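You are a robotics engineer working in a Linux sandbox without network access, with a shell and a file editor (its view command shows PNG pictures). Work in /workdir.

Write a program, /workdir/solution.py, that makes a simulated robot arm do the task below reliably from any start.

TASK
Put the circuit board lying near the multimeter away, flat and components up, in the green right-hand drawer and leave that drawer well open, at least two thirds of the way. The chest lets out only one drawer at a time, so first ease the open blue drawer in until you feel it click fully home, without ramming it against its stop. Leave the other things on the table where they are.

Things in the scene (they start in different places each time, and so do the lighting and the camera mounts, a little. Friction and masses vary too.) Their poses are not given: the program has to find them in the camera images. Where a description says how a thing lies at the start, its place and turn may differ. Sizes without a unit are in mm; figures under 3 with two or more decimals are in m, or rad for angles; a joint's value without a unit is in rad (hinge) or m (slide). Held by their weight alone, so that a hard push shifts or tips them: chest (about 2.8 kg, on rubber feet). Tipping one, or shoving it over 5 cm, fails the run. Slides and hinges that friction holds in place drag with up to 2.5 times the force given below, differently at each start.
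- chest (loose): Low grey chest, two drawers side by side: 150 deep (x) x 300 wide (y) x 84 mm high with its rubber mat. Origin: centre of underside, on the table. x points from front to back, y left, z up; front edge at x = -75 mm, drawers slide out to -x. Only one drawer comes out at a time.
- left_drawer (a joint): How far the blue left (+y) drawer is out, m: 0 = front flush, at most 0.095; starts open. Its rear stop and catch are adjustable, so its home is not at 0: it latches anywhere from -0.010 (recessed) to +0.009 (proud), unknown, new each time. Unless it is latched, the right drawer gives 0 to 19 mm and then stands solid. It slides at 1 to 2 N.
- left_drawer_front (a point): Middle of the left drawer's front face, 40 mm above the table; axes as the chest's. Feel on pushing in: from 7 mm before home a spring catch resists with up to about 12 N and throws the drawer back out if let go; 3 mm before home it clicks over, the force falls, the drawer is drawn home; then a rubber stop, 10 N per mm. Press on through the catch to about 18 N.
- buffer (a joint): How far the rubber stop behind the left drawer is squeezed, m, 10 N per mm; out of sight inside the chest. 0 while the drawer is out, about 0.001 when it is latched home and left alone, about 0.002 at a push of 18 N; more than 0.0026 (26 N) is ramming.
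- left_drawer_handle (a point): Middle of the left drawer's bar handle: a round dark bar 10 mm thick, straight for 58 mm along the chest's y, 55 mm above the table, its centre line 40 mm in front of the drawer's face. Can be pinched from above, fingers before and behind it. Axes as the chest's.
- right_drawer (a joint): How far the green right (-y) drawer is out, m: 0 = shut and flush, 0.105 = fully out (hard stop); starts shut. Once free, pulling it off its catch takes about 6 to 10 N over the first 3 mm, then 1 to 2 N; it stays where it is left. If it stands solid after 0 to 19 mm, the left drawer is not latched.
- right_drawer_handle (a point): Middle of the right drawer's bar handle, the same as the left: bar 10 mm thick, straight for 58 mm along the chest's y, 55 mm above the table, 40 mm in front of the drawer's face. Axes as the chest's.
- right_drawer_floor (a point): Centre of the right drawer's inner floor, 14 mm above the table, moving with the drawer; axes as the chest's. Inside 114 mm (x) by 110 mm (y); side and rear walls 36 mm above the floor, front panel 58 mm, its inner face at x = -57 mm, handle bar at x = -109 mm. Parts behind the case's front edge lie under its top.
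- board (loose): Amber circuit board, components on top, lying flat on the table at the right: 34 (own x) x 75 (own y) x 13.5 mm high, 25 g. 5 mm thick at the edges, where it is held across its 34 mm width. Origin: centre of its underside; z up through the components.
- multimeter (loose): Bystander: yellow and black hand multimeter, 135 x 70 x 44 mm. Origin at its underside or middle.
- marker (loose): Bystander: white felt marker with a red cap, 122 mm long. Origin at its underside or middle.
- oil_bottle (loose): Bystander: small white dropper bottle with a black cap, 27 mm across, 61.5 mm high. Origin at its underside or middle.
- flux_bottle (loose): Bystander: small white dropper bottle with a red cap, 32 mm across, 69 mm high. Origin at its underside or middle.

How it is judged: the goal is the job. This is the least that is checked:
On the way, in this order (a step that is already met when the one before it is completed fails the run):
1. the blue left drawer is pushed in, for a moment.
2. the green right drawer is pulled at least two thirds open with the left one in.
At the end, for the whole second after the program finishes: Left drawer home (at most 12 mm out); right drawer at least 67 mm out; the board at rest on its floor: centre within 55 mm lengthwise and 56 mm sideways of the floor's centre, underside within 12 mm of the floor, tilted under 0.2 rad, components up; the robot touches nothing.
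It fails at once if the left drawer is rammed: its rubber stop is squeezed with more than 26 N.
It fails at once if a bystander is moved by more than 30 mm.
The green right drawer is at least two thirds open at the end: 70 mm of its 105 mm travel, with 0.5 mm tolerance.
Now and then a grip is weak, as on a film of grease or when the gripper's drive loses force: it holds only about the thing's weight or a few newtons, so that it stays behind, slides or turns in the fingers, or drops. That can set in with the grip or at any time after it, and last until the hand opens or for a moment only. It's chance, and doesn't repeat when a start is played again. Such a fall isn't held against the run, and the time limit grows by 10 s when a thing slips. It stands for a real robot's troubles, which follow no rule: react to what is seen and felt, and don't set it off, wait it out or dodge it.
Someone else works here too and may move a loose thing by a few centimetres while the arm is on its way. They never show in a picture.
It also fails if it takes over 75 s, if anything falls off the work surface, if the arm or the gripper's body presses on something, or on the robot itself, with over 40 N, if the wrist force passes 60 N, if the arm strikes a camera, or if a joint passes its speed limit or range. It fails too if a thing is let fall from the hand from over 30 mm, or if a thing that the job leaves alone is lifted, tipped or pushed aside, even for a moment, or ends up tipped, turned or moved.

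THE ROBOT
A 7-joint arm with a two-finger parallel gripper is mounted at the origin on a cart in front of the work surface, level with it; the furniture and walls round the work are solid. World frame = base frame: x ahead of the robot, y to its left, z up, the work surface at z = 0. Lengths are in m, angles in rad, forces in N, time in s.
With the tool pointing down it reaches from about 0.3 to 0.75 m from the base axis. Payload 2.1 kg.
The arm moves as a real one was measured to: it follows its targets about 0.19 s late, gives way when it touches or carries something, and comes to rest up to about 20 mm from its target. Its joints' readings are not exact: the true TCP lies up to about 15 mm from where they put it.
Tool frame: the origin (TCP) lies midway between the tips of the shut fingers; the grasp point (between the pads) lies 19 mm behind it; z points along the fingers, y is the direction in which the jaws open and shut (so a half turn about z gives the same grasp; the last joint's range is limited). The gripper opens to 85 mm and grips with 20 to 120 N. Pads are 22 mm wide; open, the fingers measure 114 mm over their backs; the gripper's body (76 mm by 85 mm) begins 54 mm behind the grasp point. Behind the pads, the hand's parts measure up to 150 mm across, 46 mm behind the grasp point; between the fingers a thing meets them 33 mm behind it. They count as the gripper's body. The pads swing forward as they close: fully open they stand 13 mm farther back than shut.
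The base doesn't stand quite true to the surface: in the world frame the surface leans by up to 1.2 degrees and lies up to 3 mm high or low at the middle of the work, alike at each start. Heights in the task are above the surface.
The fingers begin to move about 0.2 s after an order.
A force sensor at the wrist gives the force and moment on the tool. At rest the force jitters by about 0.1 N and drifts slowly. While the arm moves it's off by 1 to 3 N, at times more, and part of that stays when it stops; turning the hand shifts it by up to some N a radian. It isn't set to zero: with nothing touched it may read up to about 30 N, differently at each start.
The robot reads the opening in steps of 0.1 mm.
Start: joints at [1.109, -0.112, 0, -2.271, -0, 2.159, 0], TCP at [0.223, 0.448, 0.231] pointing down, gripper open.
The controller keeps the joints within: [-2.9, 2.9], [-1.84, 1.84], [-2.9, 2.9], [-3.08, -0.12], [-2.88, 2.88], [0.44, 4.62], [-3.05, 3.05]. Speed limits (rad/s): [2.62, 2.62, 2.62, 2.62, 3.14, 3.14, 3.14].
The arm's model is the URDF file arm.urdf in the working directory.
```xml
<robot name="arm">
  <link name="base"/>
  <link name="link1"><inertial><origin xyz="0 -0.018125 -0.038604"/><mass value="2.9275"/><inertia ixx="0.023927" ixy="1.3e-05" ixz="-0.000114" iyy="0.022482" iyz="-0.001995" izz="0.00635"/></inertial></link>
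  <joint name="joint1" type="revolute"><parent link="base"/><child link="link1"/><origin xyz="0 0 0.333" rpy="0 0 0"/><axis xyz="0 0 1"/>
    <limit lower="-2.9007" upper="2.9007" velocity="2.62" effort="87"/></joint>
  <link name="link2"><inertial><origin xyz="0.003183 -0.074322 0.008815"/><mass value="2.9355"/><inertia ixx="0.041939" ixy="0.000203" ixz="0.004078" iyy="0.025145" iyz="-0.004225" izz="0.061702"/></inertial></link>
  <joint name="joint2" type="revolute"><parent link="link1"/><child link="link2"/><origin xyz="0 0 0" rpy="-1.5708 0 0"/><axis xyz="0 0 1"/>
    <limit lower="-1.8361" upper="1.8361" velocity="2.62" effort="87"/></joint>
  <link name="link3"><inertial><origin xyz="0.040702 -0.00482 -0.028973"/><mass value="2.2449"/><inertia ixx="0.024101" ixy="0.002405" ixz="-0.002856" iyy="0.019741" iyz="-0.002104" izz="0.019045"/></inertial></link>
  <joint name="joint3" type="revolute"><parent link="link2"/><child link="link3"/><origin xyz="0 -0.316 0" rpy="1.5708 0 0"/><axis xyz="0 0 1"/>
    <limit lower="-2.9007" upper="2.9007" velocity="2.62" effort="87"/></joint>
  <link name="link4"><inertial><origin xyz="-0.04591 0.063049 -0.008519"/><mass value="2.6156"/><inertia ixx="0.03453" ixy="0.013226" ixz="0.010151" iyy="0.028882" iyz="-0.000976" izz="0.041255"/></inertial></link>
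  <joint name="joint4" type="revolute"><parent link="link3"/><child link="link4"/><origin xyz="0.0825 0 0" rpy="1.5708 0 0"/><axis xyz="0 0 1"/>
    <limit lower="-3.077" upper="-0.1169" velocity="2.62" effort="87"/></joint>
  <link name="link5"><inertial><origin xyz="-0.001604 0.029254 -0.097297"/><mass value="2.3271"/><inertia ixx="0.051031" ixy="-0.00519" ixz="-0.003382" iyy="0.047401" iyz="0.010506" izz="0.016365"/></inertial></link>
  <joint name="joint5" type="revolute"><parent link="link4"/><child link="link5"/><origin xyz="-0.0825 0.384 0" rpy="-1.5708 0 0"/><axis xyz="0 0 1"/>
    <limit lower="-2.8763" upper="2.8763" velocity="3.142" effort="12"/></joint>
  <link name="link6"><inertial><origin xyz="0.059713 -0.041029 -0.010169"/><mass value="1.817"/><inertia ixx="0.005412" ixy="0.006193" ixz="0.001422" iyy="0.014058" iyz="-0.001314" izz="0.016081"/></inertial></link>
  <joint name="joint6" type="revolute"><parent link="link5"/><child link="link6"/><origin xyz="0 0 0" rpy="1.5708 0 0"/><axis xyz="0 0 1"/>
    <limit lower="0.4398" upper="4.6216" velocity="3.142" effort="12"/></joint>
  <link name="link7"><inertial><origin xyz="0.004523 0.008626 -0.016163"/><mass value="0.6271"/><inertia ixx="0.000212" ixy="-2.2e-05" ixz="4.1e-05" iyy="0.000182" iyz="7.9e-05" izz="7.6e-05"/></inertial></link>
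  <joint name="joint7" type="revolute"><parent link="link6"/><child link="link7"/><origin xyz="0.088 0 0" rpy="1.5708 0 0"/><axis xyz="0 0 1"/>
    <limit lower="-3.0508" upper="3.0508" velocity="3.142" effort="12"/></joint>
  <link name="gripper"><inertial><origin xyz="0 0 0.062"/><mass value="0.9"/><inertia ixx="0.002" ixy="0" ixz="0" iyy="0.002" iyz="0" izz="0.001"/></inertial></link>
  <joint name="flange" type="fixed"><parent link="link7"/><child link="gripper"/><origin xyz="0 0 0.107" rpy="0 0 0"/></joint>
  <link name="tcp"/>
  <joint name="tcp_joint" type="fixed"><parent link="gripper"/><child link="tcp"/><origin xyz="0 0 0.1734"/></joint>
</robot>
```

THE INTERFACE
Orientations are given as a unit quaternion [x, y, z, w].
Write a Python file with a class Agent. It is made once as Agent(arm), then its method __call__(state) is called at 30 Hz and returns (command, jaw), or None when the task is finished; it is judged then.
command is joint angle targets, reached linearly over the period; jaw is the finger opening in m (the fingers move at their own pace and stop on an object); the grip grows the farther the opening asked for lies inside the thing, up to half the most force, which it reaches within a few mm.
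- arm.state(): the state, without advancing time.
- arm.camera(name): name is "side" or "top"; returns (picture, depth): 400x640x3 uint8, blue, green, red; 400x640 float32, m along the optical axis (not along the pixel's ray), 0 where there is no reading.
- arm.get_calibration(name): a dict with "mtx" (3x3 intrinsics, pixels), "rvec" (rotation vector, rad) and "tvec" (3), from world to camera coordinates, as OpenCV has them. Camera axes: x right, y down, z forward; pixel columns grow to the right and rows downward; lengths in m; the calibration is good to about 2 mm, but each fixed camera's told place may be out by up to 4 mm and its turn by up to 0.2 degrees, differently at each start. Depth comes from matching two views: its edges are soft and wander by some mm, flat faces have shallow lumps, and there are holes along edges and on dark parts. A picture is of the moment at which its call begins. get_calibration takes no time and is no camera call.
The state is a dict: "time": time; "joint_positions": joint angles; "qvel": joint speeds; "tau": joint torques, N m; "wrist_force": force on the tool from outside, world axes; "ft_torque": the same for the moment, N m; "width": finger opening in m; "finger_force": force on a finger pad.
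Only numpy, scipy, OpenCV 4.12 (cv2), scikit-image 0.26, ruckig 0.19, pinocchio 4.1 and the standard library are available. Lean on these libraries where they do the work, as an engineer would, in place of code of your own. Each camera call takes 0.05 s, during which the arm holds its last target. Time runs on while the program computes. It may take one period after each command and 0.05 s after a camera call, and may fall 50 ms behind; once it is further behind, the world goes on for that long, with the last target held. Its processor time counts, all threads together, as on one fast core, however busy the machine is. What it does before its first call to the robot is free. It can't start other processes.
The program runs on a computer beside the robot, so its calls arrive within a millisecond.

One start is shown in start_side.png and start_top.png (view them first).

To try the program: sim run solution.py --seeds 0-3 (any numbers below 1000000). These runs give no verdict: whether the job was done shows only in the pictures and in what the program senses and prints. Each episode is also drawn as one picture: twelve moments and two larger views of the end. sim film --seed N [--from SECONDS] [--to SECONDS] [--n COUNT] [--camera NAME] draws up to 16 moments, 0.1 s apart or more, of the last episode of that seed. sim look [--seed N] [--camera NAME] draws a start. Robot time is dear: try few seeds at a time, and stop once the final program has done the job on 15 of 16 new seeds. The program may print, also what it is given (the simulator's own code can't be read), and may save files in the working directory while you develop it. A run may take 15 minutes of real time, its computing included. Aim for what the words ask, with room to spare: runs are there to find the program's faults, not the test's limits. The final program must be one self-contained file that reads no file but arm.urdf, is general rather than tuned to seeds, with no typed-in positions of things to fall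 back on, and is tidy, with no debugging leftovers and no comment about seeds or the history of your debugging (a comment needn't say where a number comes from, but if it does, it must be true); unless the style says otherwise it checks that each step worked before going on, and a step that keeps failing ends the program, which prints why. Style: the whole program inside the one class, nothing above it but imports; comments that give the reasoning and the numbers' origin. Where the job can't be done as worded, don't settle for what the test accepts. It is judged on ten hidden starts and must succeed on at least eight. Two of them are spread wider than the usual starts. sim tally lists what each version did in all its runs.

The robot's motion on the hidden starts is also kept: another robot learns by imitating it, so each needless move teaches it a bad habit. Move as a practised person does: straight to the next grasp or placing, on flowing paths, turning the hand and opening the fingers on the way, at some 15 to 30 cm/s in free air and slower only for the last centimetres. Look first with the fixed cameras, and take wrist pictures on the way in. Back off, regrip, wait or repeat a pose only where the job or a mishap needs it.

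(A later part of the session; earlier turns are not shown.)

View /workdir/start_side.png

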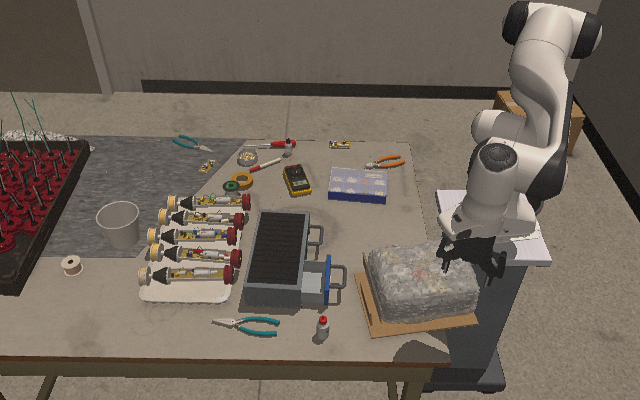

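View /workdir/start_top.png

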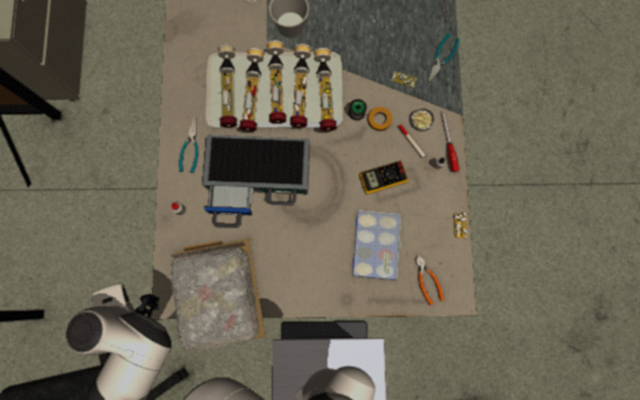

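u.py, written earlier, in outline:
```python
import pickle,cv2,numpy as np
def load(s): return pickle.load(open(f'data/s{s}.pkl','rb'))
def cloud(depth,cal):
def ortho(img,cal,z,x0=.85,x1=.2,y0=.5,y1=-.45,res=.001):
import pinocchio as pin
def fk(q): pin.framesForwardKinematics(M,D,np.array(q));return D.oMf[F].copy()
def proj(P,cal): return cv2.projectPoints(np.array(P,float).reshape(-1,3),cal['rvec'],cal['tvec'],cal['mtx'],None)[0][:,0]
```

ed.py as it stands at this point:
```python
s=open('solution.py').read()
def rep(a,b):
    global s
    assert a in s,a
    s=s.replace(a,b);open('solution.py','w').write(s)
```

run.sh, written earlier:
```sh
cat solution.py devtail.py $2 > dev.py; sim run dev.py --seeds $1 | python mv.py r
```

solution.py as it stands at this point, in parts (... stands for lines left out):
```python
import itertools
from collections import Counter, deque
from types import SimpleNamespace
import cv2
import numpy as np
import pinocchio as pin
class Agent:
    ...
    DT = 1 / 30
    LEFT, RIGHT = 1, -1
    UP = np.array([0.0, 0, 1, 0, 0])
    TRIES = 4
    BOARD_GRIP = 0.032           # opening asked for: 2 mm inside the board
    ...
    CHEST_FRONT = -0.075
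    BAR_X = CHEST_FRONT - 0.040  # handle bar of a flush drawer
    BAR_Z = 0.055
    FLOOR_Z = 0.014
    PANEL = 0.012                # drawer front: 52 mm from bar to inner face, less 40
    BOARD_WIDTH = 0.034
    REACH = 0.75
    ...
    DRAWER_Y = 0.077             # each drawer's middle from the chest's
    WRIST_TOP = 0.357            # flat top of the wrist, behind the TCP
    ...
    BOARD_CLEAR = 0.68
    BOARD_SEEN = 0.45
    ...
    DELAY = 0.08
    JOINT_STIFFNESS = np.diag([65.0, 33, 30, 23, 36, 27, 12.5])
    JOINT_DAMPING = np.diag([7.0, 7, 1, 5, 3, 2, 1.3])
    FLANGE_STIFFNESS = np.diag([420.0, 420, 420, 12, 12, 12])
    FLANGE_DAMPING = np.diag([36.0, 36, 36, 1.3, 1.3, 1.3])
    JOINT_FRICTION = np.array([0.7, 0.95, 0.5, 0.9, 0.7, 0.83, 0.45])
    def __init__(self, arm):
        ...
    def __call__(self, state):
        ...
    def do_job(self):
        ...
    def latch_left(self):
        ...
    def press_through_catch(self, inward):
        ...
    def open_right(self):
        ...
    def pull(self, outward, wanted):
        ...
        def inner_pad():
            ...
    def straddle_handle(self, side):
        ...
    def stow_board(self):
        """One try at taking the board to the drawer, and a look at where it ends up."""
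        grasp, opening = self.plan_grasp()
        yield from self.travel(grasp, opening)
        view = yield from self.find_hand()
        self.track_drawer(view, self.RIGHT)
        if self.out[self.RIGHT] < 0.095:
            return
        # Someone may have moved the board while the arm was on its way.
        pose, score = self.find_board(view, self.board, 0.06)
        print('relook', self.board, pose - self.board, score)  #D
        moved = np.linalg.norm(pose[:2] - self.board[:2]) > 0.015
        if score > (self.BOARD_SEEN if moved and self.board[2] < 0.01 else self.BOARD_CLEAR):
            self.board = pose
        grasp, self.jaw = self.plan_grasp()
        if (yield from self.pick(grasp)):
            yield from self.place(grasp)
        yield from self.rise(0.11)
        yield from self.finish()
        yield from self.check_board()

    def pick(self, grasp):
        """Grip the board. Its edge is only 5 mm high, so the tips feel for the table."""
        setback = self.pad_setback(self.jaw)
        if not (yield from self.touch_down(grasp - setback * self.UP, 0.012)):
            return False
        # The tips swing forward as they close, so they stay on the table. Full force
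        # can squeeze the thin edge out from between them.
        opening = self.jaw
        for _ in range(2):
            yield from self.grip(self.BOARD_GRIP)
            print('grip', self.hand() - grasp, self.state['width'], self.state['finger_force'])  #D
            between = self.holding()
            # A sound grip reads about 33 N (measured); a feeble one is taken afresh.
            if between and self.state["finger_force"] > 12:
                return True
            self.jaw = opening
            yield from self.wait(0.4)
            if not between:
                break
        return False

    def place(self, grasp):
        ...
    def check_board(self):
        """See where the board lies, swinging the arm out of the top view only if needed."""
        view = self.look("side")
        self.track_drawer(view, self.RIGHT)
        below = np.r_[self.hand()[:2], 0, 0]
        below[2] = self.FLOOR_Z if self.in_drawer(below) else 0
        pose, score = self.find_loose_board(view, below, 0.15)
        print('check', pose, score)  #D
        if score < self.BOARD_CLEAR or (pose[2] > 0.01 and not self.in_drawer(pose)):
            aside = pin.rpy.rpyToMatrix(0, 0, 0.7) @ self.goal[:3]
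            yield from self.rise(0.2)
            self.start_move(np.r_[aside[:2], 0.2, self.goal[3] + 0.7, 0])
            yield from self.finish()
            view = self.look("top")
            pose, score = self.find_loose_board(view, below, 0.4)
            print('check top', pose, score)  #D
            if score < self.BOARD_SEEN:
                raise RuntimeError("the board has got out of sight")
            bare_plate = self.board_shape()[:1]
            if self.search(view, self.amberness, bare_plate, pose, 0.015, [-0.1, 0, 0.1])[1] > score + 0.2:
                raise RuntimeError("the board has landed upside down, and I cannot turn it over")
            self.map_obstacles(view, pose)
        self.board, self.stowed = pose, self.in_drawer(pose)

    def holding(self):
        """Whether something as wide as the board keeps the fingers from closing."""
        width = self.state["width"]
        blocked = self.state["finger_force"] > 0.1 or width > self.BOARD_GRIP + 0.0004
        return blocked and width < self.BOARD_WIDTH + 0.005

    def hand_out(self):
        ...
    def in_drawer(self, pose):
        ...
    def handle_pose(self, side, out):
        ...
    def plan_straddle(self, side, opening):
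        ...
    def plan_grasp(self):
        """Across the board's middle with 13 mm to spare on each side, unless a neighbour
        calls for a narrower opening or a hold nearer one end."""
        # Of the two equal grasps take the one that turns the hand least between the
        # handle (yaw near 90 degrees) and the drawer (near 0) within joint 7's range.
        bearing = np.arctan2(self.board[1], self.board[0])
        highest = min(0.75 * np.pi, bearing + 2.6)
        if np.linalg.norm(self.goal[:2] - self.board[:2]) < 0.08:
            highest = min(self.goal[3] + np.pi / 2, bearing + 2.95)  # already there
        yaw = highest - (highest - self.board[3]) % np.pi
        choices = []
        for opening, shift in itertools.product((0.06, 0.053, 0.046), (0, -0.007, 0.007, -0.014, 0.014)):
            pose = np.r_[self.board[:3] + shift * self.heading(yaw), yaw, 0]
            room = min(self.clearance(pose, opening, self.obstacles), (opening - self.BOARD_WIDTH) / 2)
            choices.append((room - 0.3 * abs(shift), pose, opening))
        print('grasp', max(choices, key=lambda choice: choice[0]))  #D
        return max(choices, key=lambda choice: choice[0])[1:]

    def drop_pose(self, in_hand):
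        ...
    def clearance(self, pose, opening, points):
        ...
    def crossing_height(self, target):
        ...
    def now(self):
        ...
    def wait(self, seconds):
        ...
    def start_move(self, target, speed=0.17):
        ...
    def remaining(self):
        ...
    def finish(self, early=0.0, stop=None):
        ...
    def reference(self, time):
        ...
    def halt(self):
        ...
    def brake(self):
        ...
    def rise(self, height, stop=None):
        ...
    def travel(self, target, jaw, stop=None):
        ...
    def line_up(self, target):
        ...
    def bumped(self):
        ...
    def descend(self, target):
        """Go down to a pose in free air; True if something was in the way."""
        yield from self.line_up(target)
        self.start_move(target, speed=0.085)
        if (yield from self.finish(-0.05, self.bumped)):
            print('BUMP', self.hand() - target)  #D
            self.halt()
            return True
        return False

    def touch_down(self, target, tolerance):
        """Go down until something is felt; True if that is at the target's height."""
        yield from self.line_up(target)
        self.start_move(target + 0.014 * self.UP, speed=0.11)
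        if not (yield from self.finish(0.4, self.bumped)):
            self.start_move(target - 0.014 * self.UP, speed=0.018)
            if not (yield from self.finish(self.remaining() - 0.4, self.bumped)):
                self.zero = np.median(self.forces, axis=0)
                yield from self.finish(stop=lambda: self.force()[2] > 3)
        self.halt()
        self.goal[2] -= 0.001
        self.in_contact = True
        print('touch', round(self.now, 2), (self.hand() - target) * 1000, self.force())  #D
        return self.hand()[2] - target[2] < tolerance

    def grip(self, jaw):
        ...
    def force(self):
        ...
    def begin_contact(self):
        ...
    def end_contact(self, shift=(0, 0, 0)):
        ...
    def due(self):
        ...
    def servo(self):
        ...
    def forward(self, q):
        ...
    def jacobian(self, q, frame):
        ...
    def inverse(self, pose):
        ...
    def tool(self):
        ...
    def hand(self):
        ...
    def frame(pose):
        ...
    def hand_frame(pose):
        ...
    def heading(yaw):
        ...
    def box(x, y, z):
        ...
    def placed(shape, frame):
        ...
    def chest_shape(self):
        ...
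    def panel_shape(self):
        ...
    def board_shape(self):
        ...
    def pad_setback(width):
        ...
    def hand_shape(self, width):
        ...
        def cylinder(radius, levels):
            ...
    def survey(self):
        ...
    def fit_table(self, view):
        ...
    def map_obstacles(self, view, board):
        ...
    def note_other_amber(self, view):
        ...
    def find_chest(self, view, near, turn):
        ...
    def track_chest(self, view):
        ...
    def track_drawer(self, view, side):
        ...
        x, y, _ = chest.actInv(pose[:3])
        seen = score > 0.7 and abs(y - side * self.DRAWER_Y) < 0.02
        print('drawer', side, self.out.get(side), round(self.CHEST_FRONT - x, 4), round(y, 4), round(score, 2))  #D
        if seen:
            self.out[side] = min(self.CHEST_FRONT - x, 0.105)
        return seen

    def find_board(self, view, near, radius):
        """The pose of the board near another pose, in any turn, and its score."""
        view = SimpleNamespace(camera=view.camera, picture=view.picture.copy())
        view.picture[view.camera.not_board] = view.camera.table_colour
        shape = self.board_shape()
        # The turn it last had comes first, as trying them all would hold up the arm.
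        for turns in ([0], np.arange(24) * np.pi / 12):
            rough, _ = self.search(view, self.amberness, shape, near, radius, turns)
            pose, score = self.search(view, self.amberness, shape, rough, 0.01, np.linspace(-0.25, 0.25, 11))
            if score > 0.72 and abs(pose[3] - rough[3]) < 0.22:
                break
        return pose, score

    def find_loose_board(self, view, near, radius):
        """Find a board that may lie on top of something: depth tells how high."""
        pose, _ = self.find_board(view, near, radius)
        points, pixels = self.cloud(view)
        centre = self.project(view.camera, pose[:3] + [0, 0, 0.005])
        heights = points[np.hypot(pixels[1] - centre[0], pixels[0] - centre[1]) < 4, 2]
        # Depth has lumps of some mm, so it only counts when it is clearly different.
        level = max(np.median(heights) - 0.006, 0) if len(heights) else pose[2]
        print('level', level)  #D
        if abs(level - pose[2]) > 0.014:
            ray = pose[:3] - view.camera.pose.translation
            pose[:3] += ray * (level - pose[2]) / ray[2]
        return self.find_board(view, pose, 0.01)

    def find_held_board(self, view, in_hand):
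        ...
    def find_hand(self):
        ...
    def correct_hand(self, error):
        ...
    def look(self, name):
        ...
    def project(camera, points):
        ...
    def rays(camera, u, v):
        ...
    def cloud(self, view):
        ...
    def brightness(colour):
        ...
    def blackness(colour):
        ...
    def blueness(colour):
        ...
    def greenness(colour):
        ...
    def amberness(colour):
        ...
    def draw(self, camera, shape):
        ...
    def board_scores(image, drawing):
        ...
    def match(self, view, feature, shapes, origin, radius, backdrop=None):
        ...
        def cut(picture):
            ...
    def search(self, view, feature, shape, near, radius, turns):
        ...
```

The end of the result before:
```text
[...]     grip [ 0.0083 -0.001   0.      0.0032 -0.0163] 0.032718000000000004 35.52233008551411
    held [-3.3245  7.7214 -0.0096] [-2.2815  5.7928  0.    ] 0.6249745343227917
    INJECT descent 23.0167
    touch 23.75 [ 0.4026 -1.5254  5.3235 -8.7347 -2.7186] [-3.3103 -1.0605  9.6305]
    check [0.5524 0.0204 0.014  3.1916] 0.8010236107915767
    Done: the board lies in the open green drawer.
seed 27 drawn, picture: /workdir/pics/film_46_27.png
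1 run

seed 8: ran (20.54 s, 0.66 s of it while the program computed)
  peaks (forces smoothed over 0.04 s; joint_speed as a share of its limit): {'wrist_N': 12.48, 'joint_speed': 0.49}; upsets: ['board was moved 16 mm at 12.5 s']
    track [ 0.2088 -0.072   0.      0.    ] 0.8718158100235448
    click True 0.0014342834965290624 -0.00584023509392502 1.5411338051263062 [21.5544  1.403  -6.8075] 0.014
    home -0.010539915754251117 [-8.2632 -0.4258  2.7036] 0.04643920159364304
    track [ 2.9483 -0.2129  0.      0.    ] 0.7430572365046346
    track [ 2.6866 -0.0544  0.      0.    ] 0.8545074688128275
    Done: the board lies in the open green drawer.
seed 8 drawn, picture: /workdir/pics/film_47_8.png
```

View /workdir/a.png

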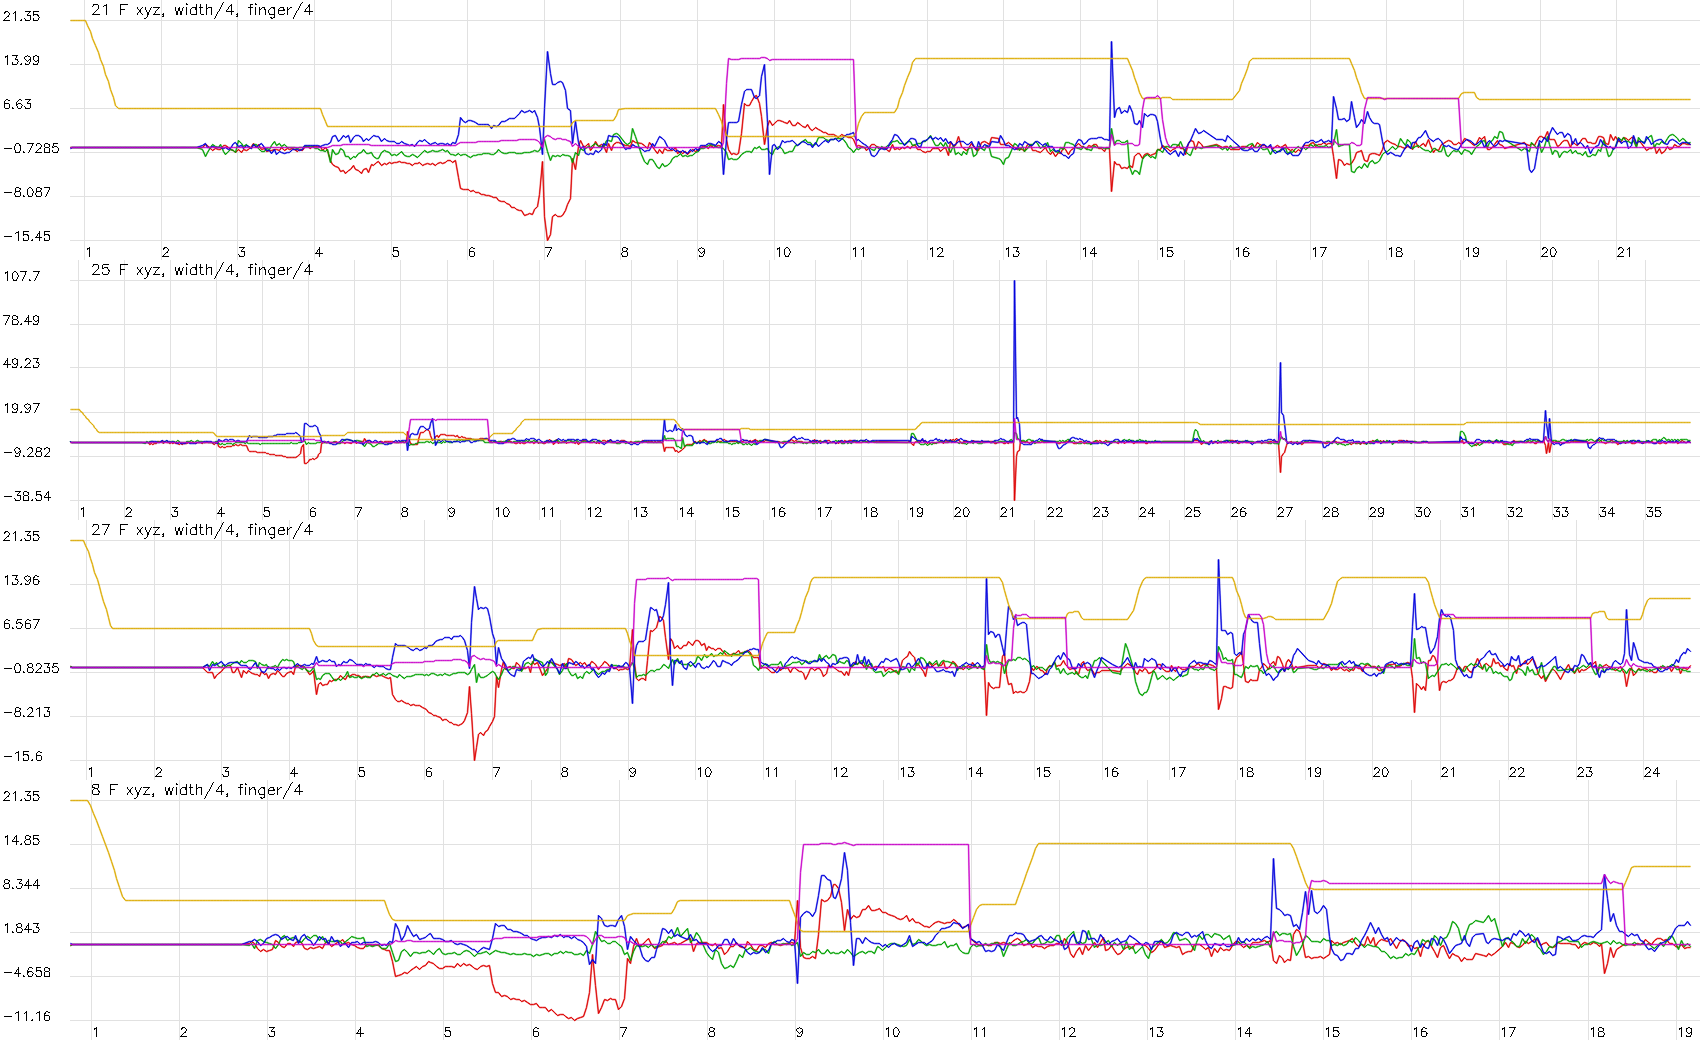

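```bash
cd /workdir; python - <<'E'
from u import *
for s,rs in((21,((14.7,15.25),(17.6,18.05))),(27,((18.0,18.55),(20.9,21.35)))):
  L=pickle.load(open(f'data/r{s}.pkl','rb'))['log']
  for l in L:
    st=l['st']
    if any(a<st['time']<b for a,b in rs):print(s,'%.2f'%st['time'],(l['hand']*1e3).round(1),l['cmd'][1],round(st['width']*1e3,2),round(st['finger_force'],1),(st['wrist_force']-l['zero']).round(1))
E
sim tally | tail -9
```

```text
21 14.71 [ 545.4 -306.2   -1.5  -60.8   -5.3] 0.032 46.85 1.4 [-1.6 -3.7  4.1]
21 14.74 [ 545.6 -307.8   -0.9  -61.7   -7. ] 0.032 41.84 1.4 [-1.2 -4.   3.8]
21 14.78 [ 545.9 -308.9   -0.3  -62.2   -8.3] 0.032 36.82 1.8 [-1.3 -4.4  4.6]
21 14.81 [ 546.2 -309.6    0.2  -62.5   -9.1] 0.032 33.06 25.6 [-2.  -1.9  3.3]
21 14.84 [ 546.5 -309.6    0.3  -62.3   -9.2] 0.032 32.72 33.0 [-1.2 -1.3  5.7]
21 14.88 [ 546.7 -309.2    0.3  -61.7   -9.2] 0.032 32.72 33.2 [-1.  -1.1  5.2]
21 14.91 [ 546.9 -308.8    0.3  -60.9   -9.2] 0.032 32.72 33.2 [-1.4 -1.6  5.5]
21 14.94 [ 547.2 -308.4    0.2  -60.2   -9.2] 0.032 32.72 33.3 [-1.2 -1.5  5.6]
21 14.97 [ 547.4 -308.     0.2  -59.5   -9.2] 0.032 32.72 33.3 [-1.  -1.7  5.4]
21 15.01 [ 547.6 -307.7    0.3  -58.9   -9.1] 0.032 32.72 34.7 [-0.3 -0.4  4.3]
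21 15.04 [ 548.  -307.2    0.4  -58.    -9.2] 0.032 32.72 33.1 [-0.3 -0.5  1.3]
21 15.07 [ 548.5 -306.5    0.8  -56.8   -9.1] 0.032 33.29 18.5 [ 0.2 -0.8 -0. ]
21 15.11 [ 548.6 -305.5    1.7  -55.6   -7.8] 0.032 33.74 6.6 [ 0.1  0.3 -0.4]
21 15.14 [ 548.5 -304.3    3.6  -54.4   -5.8] 0.032 33.86 2.5 [-0.1  0.1 -0.8]
21 15.18 [ 548.4 -303.1    6.7  -53.2   -3.8] 0.032 33.74 0.0 [-0.7 -0.  -1.2]
21 15.21 [ 548.2 -302.    11.   -52.3   -2.1] 0.032 32.26 0.0 [-0.3  0.5 -0.8]
21 15.24 [ 547.9 -301.    16.6  -51.5   -0.5] 0.032 32.03 0.0 [-0.2  0.5 -0.6]
21 17.61 [ 548.4 -299.3   -1.9  -49.9   -2.7] 0.032 46.85 1.4 [-1.  -3.4  3.4]
21 17.64 [ 548.7 -300.6   -1.2  -51.1   -4.2] 0.032 41.84 1.6 [-0.8 -3.2  4.1]
21 17.68 [ 549.2 -301.4   -0.7  -51.6   -5.3] 0.032 36.82 2.4 [-0.7 -3.4  4.8]
21 17.71 [ 549.6 -301.9   -0.2  -51.8   -5.9] 0.032 32.95 25.3 [-2.3 -2.5  4. ]
21 17.74 [ 549.8 -301.8   -0.1  -51.7   -6. ] 0.032 32.72 33.3 [-2.5 -3.3  6. ]
21 17.77 [ 549.8 -301.8   -0.1  -51.7   -6. ] 0.032 32.72 33.5 [-1.3 -2.5  5.1]
21 17.81 [ 549.8 -301.8   -0.1  -51.6   -6. ] 0.032 32.72 33.5 [-1.  -2.1  4.2]
21 17.84 [ 549.8 -301.8   -0.1  -51.6   -6. ] 0.032 32.72 33.3 [-1.1 -2.6  4. ]
21 17.88 [ 549.8 -301.8   -0.1  -51.6   -6. ] 0.032 32.72 33.3 [-1.3 -2.4  4.1]
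21 17.91 [ 549.8 -301.8   -0.1  -51.7   -6. ] 0.032 32.72 33.3 [-1.4 -2.1  3.9]
21 17.94 [ 549.9 -301.9    0.   -51.6   -6.1] 0.032 32.72 32.7 [-0.4 -1.1  1. ]
21 17.98 [ 550.3 -301.5    0.4  -51.1   -6. ] 0.032 32.72 32.5 [ 0.9 -0.8 -0.2]
21 18.01 [ 550.4 -300.5    1.4  -49.9   -4.4] 0.032 32.72 32.5 [ 1.2 -0.6 -1.1]
21 18.04 [ 550.5 -299.     3.3  -48.3   -2.1] 0.032 32.72 32.5 [ 0.9 -0.1 -0.8]
27 18.02 [ 521.1 -272.3   -2.2 1045.3  -11.6] 0.032 46.85 0.9 [ 1.9 -1.6  2.5]
27 18.06 [ 522.  -272.8   -1.5 1045.3  -13.5] 0.032 41.84 1.1 [ 2.6 -1.8  2.1]
27 18.09 [ 522.8 -273.2   -0.9 1045.4  -15.1] 0.032 36.82 2.3 [ 0.4 -0.9  5.4]
27 18.12 [ 523.5 -273.5   -0.5 1045.5  -16.4] 0.032 33.06 25.9 [-2.4  0.2  6.3]
27 18.16 [ 523.6 -273.5   -0.4 1045.5  -16.6] 0.032 32.72 35.3 [-2.6 -0.1  8.8]
27 18.19 [ 523.6 -273.5   -0.4 1045.5  -16.6] 0.032 32.72 35.3 [-2.   0.4  8.1]
27 18.23 [ 523.6 -273.5   -0.4 1045.5  -16.6] 0.032 32.72 35.2 [-2.3  0.2  7.6]
27 18.26 [ 523.6 -273.5   -0.4 1045.5  -16.6] 0.032 32.72 35.2 [-2.2  0.2  7.5]
27 18.29 [ 523.6 -273.5   -0.4 1045.5  -16.6] 0.032 32.72 35.2 [-2.3  0.4  7.5]
27 18.32 [ 523.7 -273.5   -0.3 1045.5  -16.7] 0.032 32.72 35.2 [-0.4 -0.6  4. ]
27 18.36 [ 523.8 -273.5   -0.1 1045.7  -17.1] 0.032 32.72 33.4 [-0.  -0.6  1. ]
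27 18.39 [ 523.9 -273.4    0.2 1045.8  -16.9] 0.032 32.95 28.6 [ 0.7 -1.2 -0.2]
27 18.43 [ 523.3 -272.7    1.1 1046.1  -13.5] 0.032 33.63 9.0 [ 0.1 -0.6 -1.4]
27 18.46 [ 522.4 -271.9    3.  1046.4   -8.9] 0.032 33.86 2.8 [-0.4 -0.2 -1.1]
27 18.49 [ 521.7 -271.1    6.1 1046.7   -4.8] 0.032 33.97 0.8 [ 0.4 -0.3 -1.5]
27 18.52 [ 520.9 -270.4   10.4 1046.9   -1.6] 0.032 33.52 0.0 [ 0.9  0.3 -2.3]
27 20.92 [ 524.6 -271.8   -1.1 1049.6  -13.3] 0.032 41.84 1.2 [ 1.7 -1.6  3.2]
27 20.95 [ 525.5 -272.    -0.5 1050.   -14.9] 0.032 36.82 2.3 [ 0.3 -0.8  5.2]
27 20.98 [ 526.2 -272.2   -0.1 1050.4  -16.2] 0.032 33.06 26.7 [-3.9 -0.1  8.1]
27 21.02 [ 526.2 -272.2    0.  1050.4  -16.3] 0.032 32.72 35.6 [-2.5  0.4  9.6]
27 21.05 [ 526.2 -272.2    0.  1050.4  -16.3] 0.032 32.72 35.6 [-2.4  0.5  8.8]
27 21.08 [ 526.2 -272.2    0.  1050.4  -16.3] 0.032 32.72 35.5 [-2.5  0.6  8.5]
27 21.12 [ 526.2 -272.2    0.  1050.4  -16.3] 0.032 32.72 35.5 [-2.3  0.4  8.7]
27 21.15 [ 526.2 -272.2    0.  1050.4  -16.3] 0.032 32.72 35.5 [-2.2  0.6  8.4]
27 21.18 [ 526.2 -272.2    0.1 1050.4  -16.4] 0.032 32.72 35.0 [-1.8  0.4  6.2]
27 21.22 [ 526.4 -272.3    0.3 1050.4  -16.8] 0.032 32.72 33.3 [-1.1 -0.1  1.3]
27 21.25 [ 526.4 -272.2    0.7 1050.6  -16.8] 0.032 32.72 33.1 [-0.1 -0.5  0.3]
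27 21.28 [ 525.8 -271.6    1.6 1050.9  -13.4] 0.032 32.72 33.1 [ 0.  -0.  -0.3]
27 21.32 [ 525.  -270.8    3.5 1051.3   -8.8] 0.032 32.72 33.1 [-0.7 -0.5 -1.1]
version 7, dev.py: 4 runs, on seeds 6,8,12,17; peak wrist force 13 N, highest fall 0 mm, largest shift of a thing to be left alone 0 mm
version 8, dev.py: 2 runs, on seeds 6,8; peak wrist force 17 N, highest fall 0 mm, largest shift of a thing to be left alone 0 mm
version 9, dev.py: 8 runs, on seeds 20-27; peak wrist force 19 N, highest fall 0 mm, largest shift of a thing to be left alone 0 mm
version 10, dev.py: 2 runs, on seeds 21,27; peak wrist force 23 N, highest fall 43 mm, largest shift of a thing to be left alone 0 mm
version 11, dev.py: 1 runs, on seeds 8; peak wrist force 15 N, highest fall 0 mm, largest shift of a thing to be left alone 0 mm
version 12, dev.py: 2 runs, on seeds 21,25; peak wrist force 45 N, highest fall 70 mm, largest shift of a thing to be left alone 0 mm
version 13, dev.py: 1 runs, on seeds 27; peak wrist force 16 N, highest fall 52 mm, largest shift of a thing to be left alone 0 mm
version 14, dev.py: 1 runs, on seeds 8; peak wrist force 12 N, highest fall 0 mm, largest shift of a thing to be left alone 0 mm
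The program as it stands hasn't run.
```

```bash
cd /workdir; cat > i3.py <<'E'

Logged = Agent
class Agent(Logged):
    def do_job(s):
        s.survey(); s.joints=np.array(s.state["joint_positions"]); s.goal=s.hand()
        for h in (0,.0015,.003,.004,.005,0,0,0):
            grasp,o=s.plan_grasp(); yield from s.travel(grasp,o); v=yield from s.find_hand()
            s.board,_=s.find_board(v,s.board,.06); grasp,s.jaw=s.plan_grasp()
            yield from s.touch_down(grasp-s.pad_setback(s.jaw)*s.UP,.012)
            z0=s.hand()[2]+s.pad_setback(s.jaw)-s.pad_setback(.034)
            if h:
                s.in_contact=False; s.start_move(np.r_[s.goal[:2],z0+h,s.goal[3:]]); yield from s.wait(1.3)
            yield from s.grip(s.BOARD_GRIP); z=s.hand()[2]; s.in_contact=False
            s.start_move(s.goal+.015*s.UP); tr=[]
            for i in range(24): tr.append('%.1f/%.0f'%(s.state['width']*1e3,s.state['finger_force'])); yield
            print('TEST',h,round((z-z0)*1e3,1),' '.join(tr))
            s.start_move(s.goal-.013*s.UP); yield from s.finish(); s.jaw=.05; yield from s.wait(.4)
E
sh run.sh 21 i3.py | grep -E 'seed|peaks|TEST|Err'
```

```text
seed 21: ran (43.74 s, 0.68 s of it while the program computed)
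  peaks (forces smoothed over 0.04 s; joint_speed as a share of its limit): {'wrist_N': 11.4, 'joint_speed': 0.31}
    TEST 0 -0.3 32.7/33 32.7/33 32.7/33 32.7/33 32.7/33 32.7/33 32.7/33 32.7/33 32.7/33 32.7/33 32.7/33 32.7/33 32.7/33 32.7/33 32.7/33 32.7/33 32.7/33 32.7/33 32.7/33 32.7/33 32.7/33 32.7/33 32.7/33 32.7/33
    TEST 0.0015 5.3 32.0/1 32.0/1 32.0/1 32.0/0 32.0/0 32.0/0 32.0/0 32.0/0 32.0/0 32.0/0 32.0/0 32.0/0 32.0/0 32.0/0 32.0/0 32.0/0 32.0/0 32.0/0 32.0/0 32.0/0 32.0/0 32.0/0 32.0/0 32.0/0
    TEST 0.003 5.3 32.0/0 32.0/1 32.0/1 32.0/0 32.0/0 32.0/0 32.0/0 32.0/0 32.0/0 32.0/0 32.0/0 32.0/0 32.0/0 32.0/0 32.0/0 32.0/0 32.0/0 32.0/0 32.0/0 32.0/0 32.0/0 32.0/0 32.0/0 32.0/0
    TEST 0.004 5.6 32.0/0 32.0/0 32.0/1 32.0/0 32.0/0 32.0/0 32.0/0 32.0/0 32.0/0 32.0/0 32.0/0 32.0/0 32.0/0 32.0/0 32.0/0 32.0/0 32.0/0 32.0/0 32.0/0 32.0/0 32.0/0 32.0/0 32.0/0 32.0/0
    TEST 0.005 5.6 32.0/0 32.0/0 32.0/0 32.0/0 32.0/0 32.0/0 32.0/0 32.0/0 32.0/0 32.0/0 32.0/0 32.0/0 32.0/0 32.0/0 32.0/0 32.0/0 32.0/0 32.0/0 32.0/0 32.0/0 32.0/0 32.0/0 32.0/0 32.0/0
    TEST 0 -0.2 32.7/34 32.7/34 32.7/35 32.7/34 32.7/34 32.7/34 32.7/34 32.7/34 32.7/34 32.7/34 32.7/34 32.7/34 32.7/34 32.7/34 32.7/34 32.7/34 32.7/34 32.7/34 32.7/34 32.7/34 32.7/34 32.7/34 32.7/34 32.7/34
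    TEST 0 -0.0 32.7/33 32.7/33 32.7/33 32.7/33 32.7/33 32.7/33 32.7/33 32.7/33 32.7/33 32.7/33 32.7/33 32.7/33 32.7/33 32.7/33 32.7/33 32.7/33 32.7/33 32.7/33 32.7/33 32.7/33 32.7/33 32.7/33 32.7/33 32.7/33
    TEST 0 -0.0 32.7/33 32.7/33 32.7/33 32.7/33 32.7/33 32.7/33 32.7/33 32.7/33 32.7/33 32.7/33 32.7/33 32.7/33 32.7/33 32.7/33 32.7/33 32.7/33 32.7/33 32.7/33 32.7/33 32.7/33 32.7/33 32.7/33 32.7/33 32.7/33
seed 21 drawn, picture: /workdir/pics/film_48_21.png
```

```bash
cd /workdir; python - <<'E'
from ed import rep
import ed
rep('''        grasp, opening = self.plan_grasp()
        yield from self.travel(grasp, opening)
''','''        grasp, opening, _ = self.plan_grasp()
        yield from self.travel(grasp, opening)
''')
rep('''        grasp, self.jaw = self.plan_grasp()
        if (yield from self.pick(grasp)):
''','''        grasp, self.jaw, room = self.plan_grasp()
        if room < 0:
            yield from self.drag_clear(grasp)
        elif (yield from self.pick(grasp, room)):
''')
rep('''    def pick(self, grasp):''','''    def drag_clear(self, middle):
        """Press the shut fingers on a hemmed-in board and slide it towards its free side."""
        across = np.r_[0.025 * self.heading(middle[3] + np.pi / 2), 0, 0]
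        step = max((across, -across), key=lambda way: self.clearance(middle + way, 0.05, self.obstacles))
        if (yield from self.touch_down(middle + 0.01 * self.UP, 0.015, speed=0.06)):
            self.load = np.array([0, 0, -3]) + 3 * step[:3] / 0.025
            self.start_move(self.goal + step, speed=0.03)
            yield from self.finish(early=-0.2)
            yield from self.end_contact()

    def pick(self, grasp, room):''')
rep("        if not (yield from self.touch_down(grasp - setback * self.UP, 0.012)):","        speed = 0.1 if room > 0.007 else 0.06  # gently where a finger might meet a neighbour\n        if not (yield from self.touch_down(grasp - setback * self.UP, 0.012, speed)):")
rep('''        """Across the board's middle with 13 mm to spare on each side, unless a neighbour
        calls for a narrower opening or a hold nearer one end."""''','''        """The hand's pose, its opening and the room that leaves around the fingers.

        Best is across the board's middle with 13 mm to spare on each side; a neighbour
        may call for a narrower opening or a hold nearer one end. With no room at all,
        the answer is shut fingers over the middle.
        """''')
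rep("pose, opening))\n        print('grasp', max(choices, key=lambda choice: choice[0]))  #D\n        return max(choices, key=lambda choice: choice[0])[1:]","""pose, opening, room))
        _, pose, opening, room = max(choices, key=lambda choice: choice[0])
        print('grasp', pose, opening, room)  #D
        return (pose, opening, room) if room >= 0 else (np.r_[self.board[:3], yaw, 0], 0.0, room)""")
s=ed.s;i=s.index("    def touch_down");j=s.index("        self.halt()\n        self.goal[2] -= 0.001")
rep(s[i:j],'''    def touch_down(self, target, tolerance, speed=0.1):
        """Go down until something is felt; True if that is at the target's height."""
        carrying = self.holding()

        def mishap():
            return self.bumped() or (carrying and not self.holding())

        yield from self.line_up(target)
        # A brisk stroke runs out into a slow one, 14 mm to either side of the target.
        self.start_move(target + 0.014 * self.UP, speed)
        if not (yield from self.finish(0.4, mishap)):
            self.start_move(target - 0.014 * self.UP, speed=0.018)
            if not (yield from self.finish(self.remaining() - 0.4, mishap)):
                self.zero = np.median(self.forces, axis=0)
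                yield from self.finish(stop=lambda: self.force()[2] > 3)
''')
rep("def find_board(self, view, near, radius):","def find_board(self, view, near, radius, tilt=0.0):")
rep("        shape = self.board_shape()\n","        shape = self.placed(self.board_shape(), pin.SE3(pin.rpy.rpyToMatrix(0, tilt, 0), np.zeros(3)))\n")
rep("def find_loose_board(self, view, near, radius):","def find_loose_board(self, view, near, radius, tilt=0.0):")
rep("pose, _ = self.find_board(view, near, radius)","pose, _ = self.find_board(view, near, radius, tilt)")
rep("self.find_board(view, pose, 0.01)","self.find_board(view, pose, 0.01, tilt)")
rep('''            pose, score = self.find_loose_board(view, below, 0.4)
''','''            pose, score = self.find_loose_board(view, below, 0.35)
            if score < self.BOARD_CLEAR:  # one end may rest on a neighbour
                leaning = [self.find_loose_board(view, pose, 0.04, tilt) for tilt in (-0.6, 0.6)]
                pose, score = max([(pose, score), *leaning], key=lambda found: found[1])
''')
E
F='straddle|drawer -?1|track|click|home|hand|chest|level'
sh run.sh 21,25 i1.py | grep -v -E "$F"
```

```text
seed 21: ran (28.17 s, 1.86 s of it while the program computed)
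  peaks (forces smoothed over 0.04 s; joint_speed as a share of its limit): {'wrist_N': 18.42, 'joint_speed': 0.63}
  printed:
    board [ 0.5438 -0.2996  0.      3.0916] 0.869677331945182
    grasp [ 0.5438 -0.2996  0.     -0.05    0.    ] 0.06 0.012999999999999998
    relook [ 0.5438 -0.2996  0.      3.0916] [-0.0001 -0.0026  0.      0.    ] 0.8357107416928033
    grasp [ 0.5438 -0.3021  0.     -0.05    0.    ] 0.06 0.012999999999999998
    touch 14.47 [ 1.209   1.1513  1.1057 -6.2268  0.8938] [-7.4508  4.1227 16.7197]
    grip [ 0.0029 -0.0071  0.0002 -0.0102 -0.0095] 0.032718000000000004 33.122743038584304
    INJECT carry 15.9083
    check [ 0.5435 -0.1977  0.      1.309 ] 0.6287004804757491
    check top [ 0.5378 -0.1542  0.0311  3.4034] 0.7033062967496547
    grasp [ 0.5445 -0.1524  0.0311  0.2618  0.    ] 0.06 0.011241737212427367
    relook [ 0.5378 -0.1542  0.0311  3.4034] [ 0.0102 -0.0032  0.      4.4006] 0.5996254143960574
    grasp [ 0.5445 -0.1524  0.0311  0.2618  0.    ] 0.06 0.011241737212427367
    touch 23.28 [  0.5982   1.1667 -14.3812   2.8852   1.2304] [-0.1883  0.0853  1.5137]
    grip [ 0.0012  0.0015 -0.0201  0.0038  0.0005] 0.032718000000000004 36.1518417019397
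    held [-8.5495 -1.1049 20.129 ] [23.3211  1.8444  0.    ] 0.0168827760371029
    touch 25.68 [-2.3077 -0.1869 10.2774 -7.6782 -2.7652] [-3.3454  0.2572  8.1464]
    check [0.4969 0.0288 0.014  3.0416] 0.7987677778625039
    Done: the board lies in the open green drawer.
seed 25: ran (24.34 s, 1.74 s of it while the program computed)
  peaks (forces smoothed over 0.04 s; joint_speed as a share of its limit): {'wrist_N': 16.68, 'joint_speed': 0.34}
  printed:
    board [ 0.4718 -0.3322  0.      5.7596] 0.8677529318710868
    grasp [ 0.4718 -0.3322  0.     -0.5236  0.    ] 0.06 0.012999999999999998
    relook [ 0.4718 -0.3322  0.      5.7596] [-0.0042 -0.0048  0.      0.    ] 0.8371541072198793
    grasp [ 0.4677 -0.3371  0.     -0.5236  0.    ] 0.06 0.012999999999999998
    touch 13.78 [ 1.2566  0.1118 -0.9295  1.5613  0.4827] [-6.0879  4.7479 13.2242]
    grip [-0.0021 -0.0103 -0.0017 -0.008  -0.0079] 0.032718000000000004 34.036967031424865
    check [ 0.47   -0.3327  0.      5.7096] 0.8379062199040077
    grasp [ 0.47   -0.3327  0.     -0.5736  0.    ] 0.06 0.012999999999999998
    relook [ 0.47   -0.3327  0.      5.7096] [-0.      0.0001  0.      0.    ] 0.8224861603797576
    grasp [ 0.47   -0.3327  0.     -0.5736  0.    ] 0.06 0.012999999999999998
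    touch 15.44 [ -0.9942  -2.8755 109.51     0.0634  -1.6429] [ 0.2074 -0.4663 -0.5656]
    check [ 0.4699 -0.3329  0.      5.6596] 0.8264223300424682
    grasp [ 0.4699 -0.3329  0.     -0.6236  0.    ] 0.06 0.012999999999999998
    relook [ 0.4699 -0.3329  0.      5.6596] [-0.0002  0.0002  0.      0.05  ] 0.8321715859527297
    grasp [ 0.4698 -0.3327  0.     -0.5736  0.    ] 0.06 0.012999999999999998
    touch 17.57 [ 1.9075  0.5283 -1.2367 -0.1143  2.0969] [-3.9524  1.5043 17.2382]
    grip [-0.0023 -0.0104 -0.0021 -0.0098 -0.0065] 0.032718000000000004 34.194782768609
    INJECT carry 19.0
    check [ 0.4476 -0.2812  0.      6.2332] 0.623529567662786
    check top [ 0.478  -0.2656  0.      6.2332] 0.5087593576824884
    Giving up: the board has landed upside down, and I cannot turn it over.
seed 21 drawn, picture: /workdir/pics/film_50_21.png
seed 25 drawn, picture: /workdir/pics/film_50_25.png
2 run
```

```bash
cd /workdir; python - <<'E'
from ed import rep
rep("        return blocked and width <","        return self.jaw == self.BOARD_GRIP and blocked and width <")
from u import *
L=pickle.load(open(f'data/r25.pkl','rb'))['log']
for l in L:
    st=l['st']
    if 14.1<st['time']<14.7:print('%.2f'%st['time'],(l['hand']*1e3).round(1),round(st['width']*1e3,2),round(st['finger_force'],2),(st['wrist_force']-l['zero']).round(1))
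cv2.imwrite('b.png',cv2.resize(np.vstack([cv2.imread(f'pics/film_50_{s}.png')[760:1000] for s in(21,25)]),None,fx=1.6,fy=1.6,interpolation=2))
E
cat > i4.py <<'E'

Logged = Agent
class Agent(Logged):
    def survey(s):
        super().survey(); f=s.frame(s.board)
        s.obstacles=np.vstack([s.obstacles,[f.act(np.array([x,.026,.04])) for x in np.linspace(-.05,.05,30)]])
E
sh run.sh 28 i4.py | grep -v -E 'straddle|drawer -?1|track|click|home|hand|chest|level'
```

View /workdir/b.png

```text
14.11 [ 466.1 -344.2   -2.9 -530.2   -5.8] 41.95 4.02 [-5.9 -4.   8.6]
14.14 [ 465.6 -346.    -2.3 -531.2   -7.2] 36.82 3.7 [-5.3 -4.   7.7]
14.18 [ 465.4 -347.4   -1.8 -531.9   -8.2] 33.06 29.04 [-5.   2.5  8.7]
14.21 [ 465.5 -347.5   -1.7 -531.9   -7.9] 32.72 34.17 [-5.2 -2.5  7.4]
14.24 [ 465.6 -347.4   -1.7 -531.7   -7.9] 32.72 34.09 [-4.3 -2.4  6.2]
14.28 [ 465.6 -347.4   -1.7 -531.6   -7.9] 32.72 34.04 [-3.5 -2.7  5.6]
14.31 [ 465.6 -347.4   -1.7 -531.6   -7.9] 32.72 33.99 [-3.6 -2.4  5.6]
14.34 [ 465.6 -347.4   -1.7 -531.6   -7.9] 32.72 33.95 [-3.7 -2.8  5.6]
14.38 [ 465.8 -347.3   -1.6 -531.2   -7.8] 32.72 34.3 [-0.4 -1.   3.5]
14.41 [ 466.6 -346.6   -1.5 -529.8   -7.2] 32.72 32.78 [-0.4 -0.7  0.4]
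14.44 [ 467.7 -345.4   -1.2 -527.6   -6.3] 32.83 28.6 [-0.1 -0.5 -0.2]
14.47 [ 468.6 -343.6   -0.2 -525.    -4.9] 33.63 8.99 [-0.  -0.4 -0.7]
14.51 [ 469.5 -341.7    1.7 -522.1   -3.4] 33.86 2.65 [ 0.2 -0.5 -0.9]
14.54 [ 470.4 -339.8    4.8 -519.4   -1.9] 33.97 0.63 [ 0.6 -0.5 -0.3]
14.57 [ 471.2 -338.     9.2 -516.8   -0.5] 33.17 0.0 [0.8 0.6 0. ]
14.61 [ 471.9 -336.4   14.8 -514.6    0.9] 32.03 0.0 [ 0.5 -0.4 -1. ]
14.64 [ 472.4 -335.1   21.4 -512.8    2.2] 32.03 0.0 [ 0.3 -0.6 -1. ]
14.68 [ 472.7 -334.    28.9 -511.5    3.3] 32.03 0.0 [ 0.1  0.  -0.9]
seed 28: ran (23.76 s, 0.72 s of it while the program computed)
  peaks (forces smoothed over 0.04 s; joint_speed as a share of its limit): {'wrist_N': 16.74, 'joint_speed': 0.55}
  printed:
    board [ 0.6844 -0.168   0.      1.409 ] 0.8859504498926899
    grasp [ 0.6844 -0.168   0.      1.409   0.    ] 0.06 -0.011227586206896558
    relook [ 0.6844 -0.168   0.      1.409 ] [-0.0019 -0.0037  0.      0.    ] 0.8268031646667473
    grasp [ 0.6824 -0.1717  0.      1.409   0.    ] 0.06 -0.01173793554312275
    touch 13.98 [-0.8969  0.5225  5.4308  3.0965  0.5457] [-2.0402  1.0788 11.734 ]
    check [ 0.7148 -0.1738  0.      1.459 ] 0.8254860662848353
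    grasp [ 0.7148 -0.1738  0.      1.459   0.    ] 0.06 0.011090722851031834
    relook [ 0.7148 -0.1738  0.      1.459 ] [-0.0001  0.0001  0.      0.    ] 0.8270517463738685
    grasp [ 0.7147 -0.1737  0.      1.459   0.    ] 0.06 0.01098940267066311
    touch 17.64 [-0.0007 -0.8011  2.9502  2.1899  0.6002] [-5.8284  0.3726 14.6597]
    grip [ 0.0059 -0.002   0.0021  0.0026 -0.0145] 0.032718000000000004 33.82282189966645
    held [ 1.3641  6.0839 -2.1384] [2.1882 3.5889 0.    ] 0.8080286159577985
    touch 21.41 [-0.0148  1.0385  1.5196 -1.9198  1.1551] [-0.9034 -0.2508  3.8496]
    check [ 0.527   0.1188  0.014  -0.05  ] 0.8448676922683018
    Done: the board lies in the open green drawer.
seed 28 drawn, picture: /workdir/pics/film_51_28.png
1 run
```

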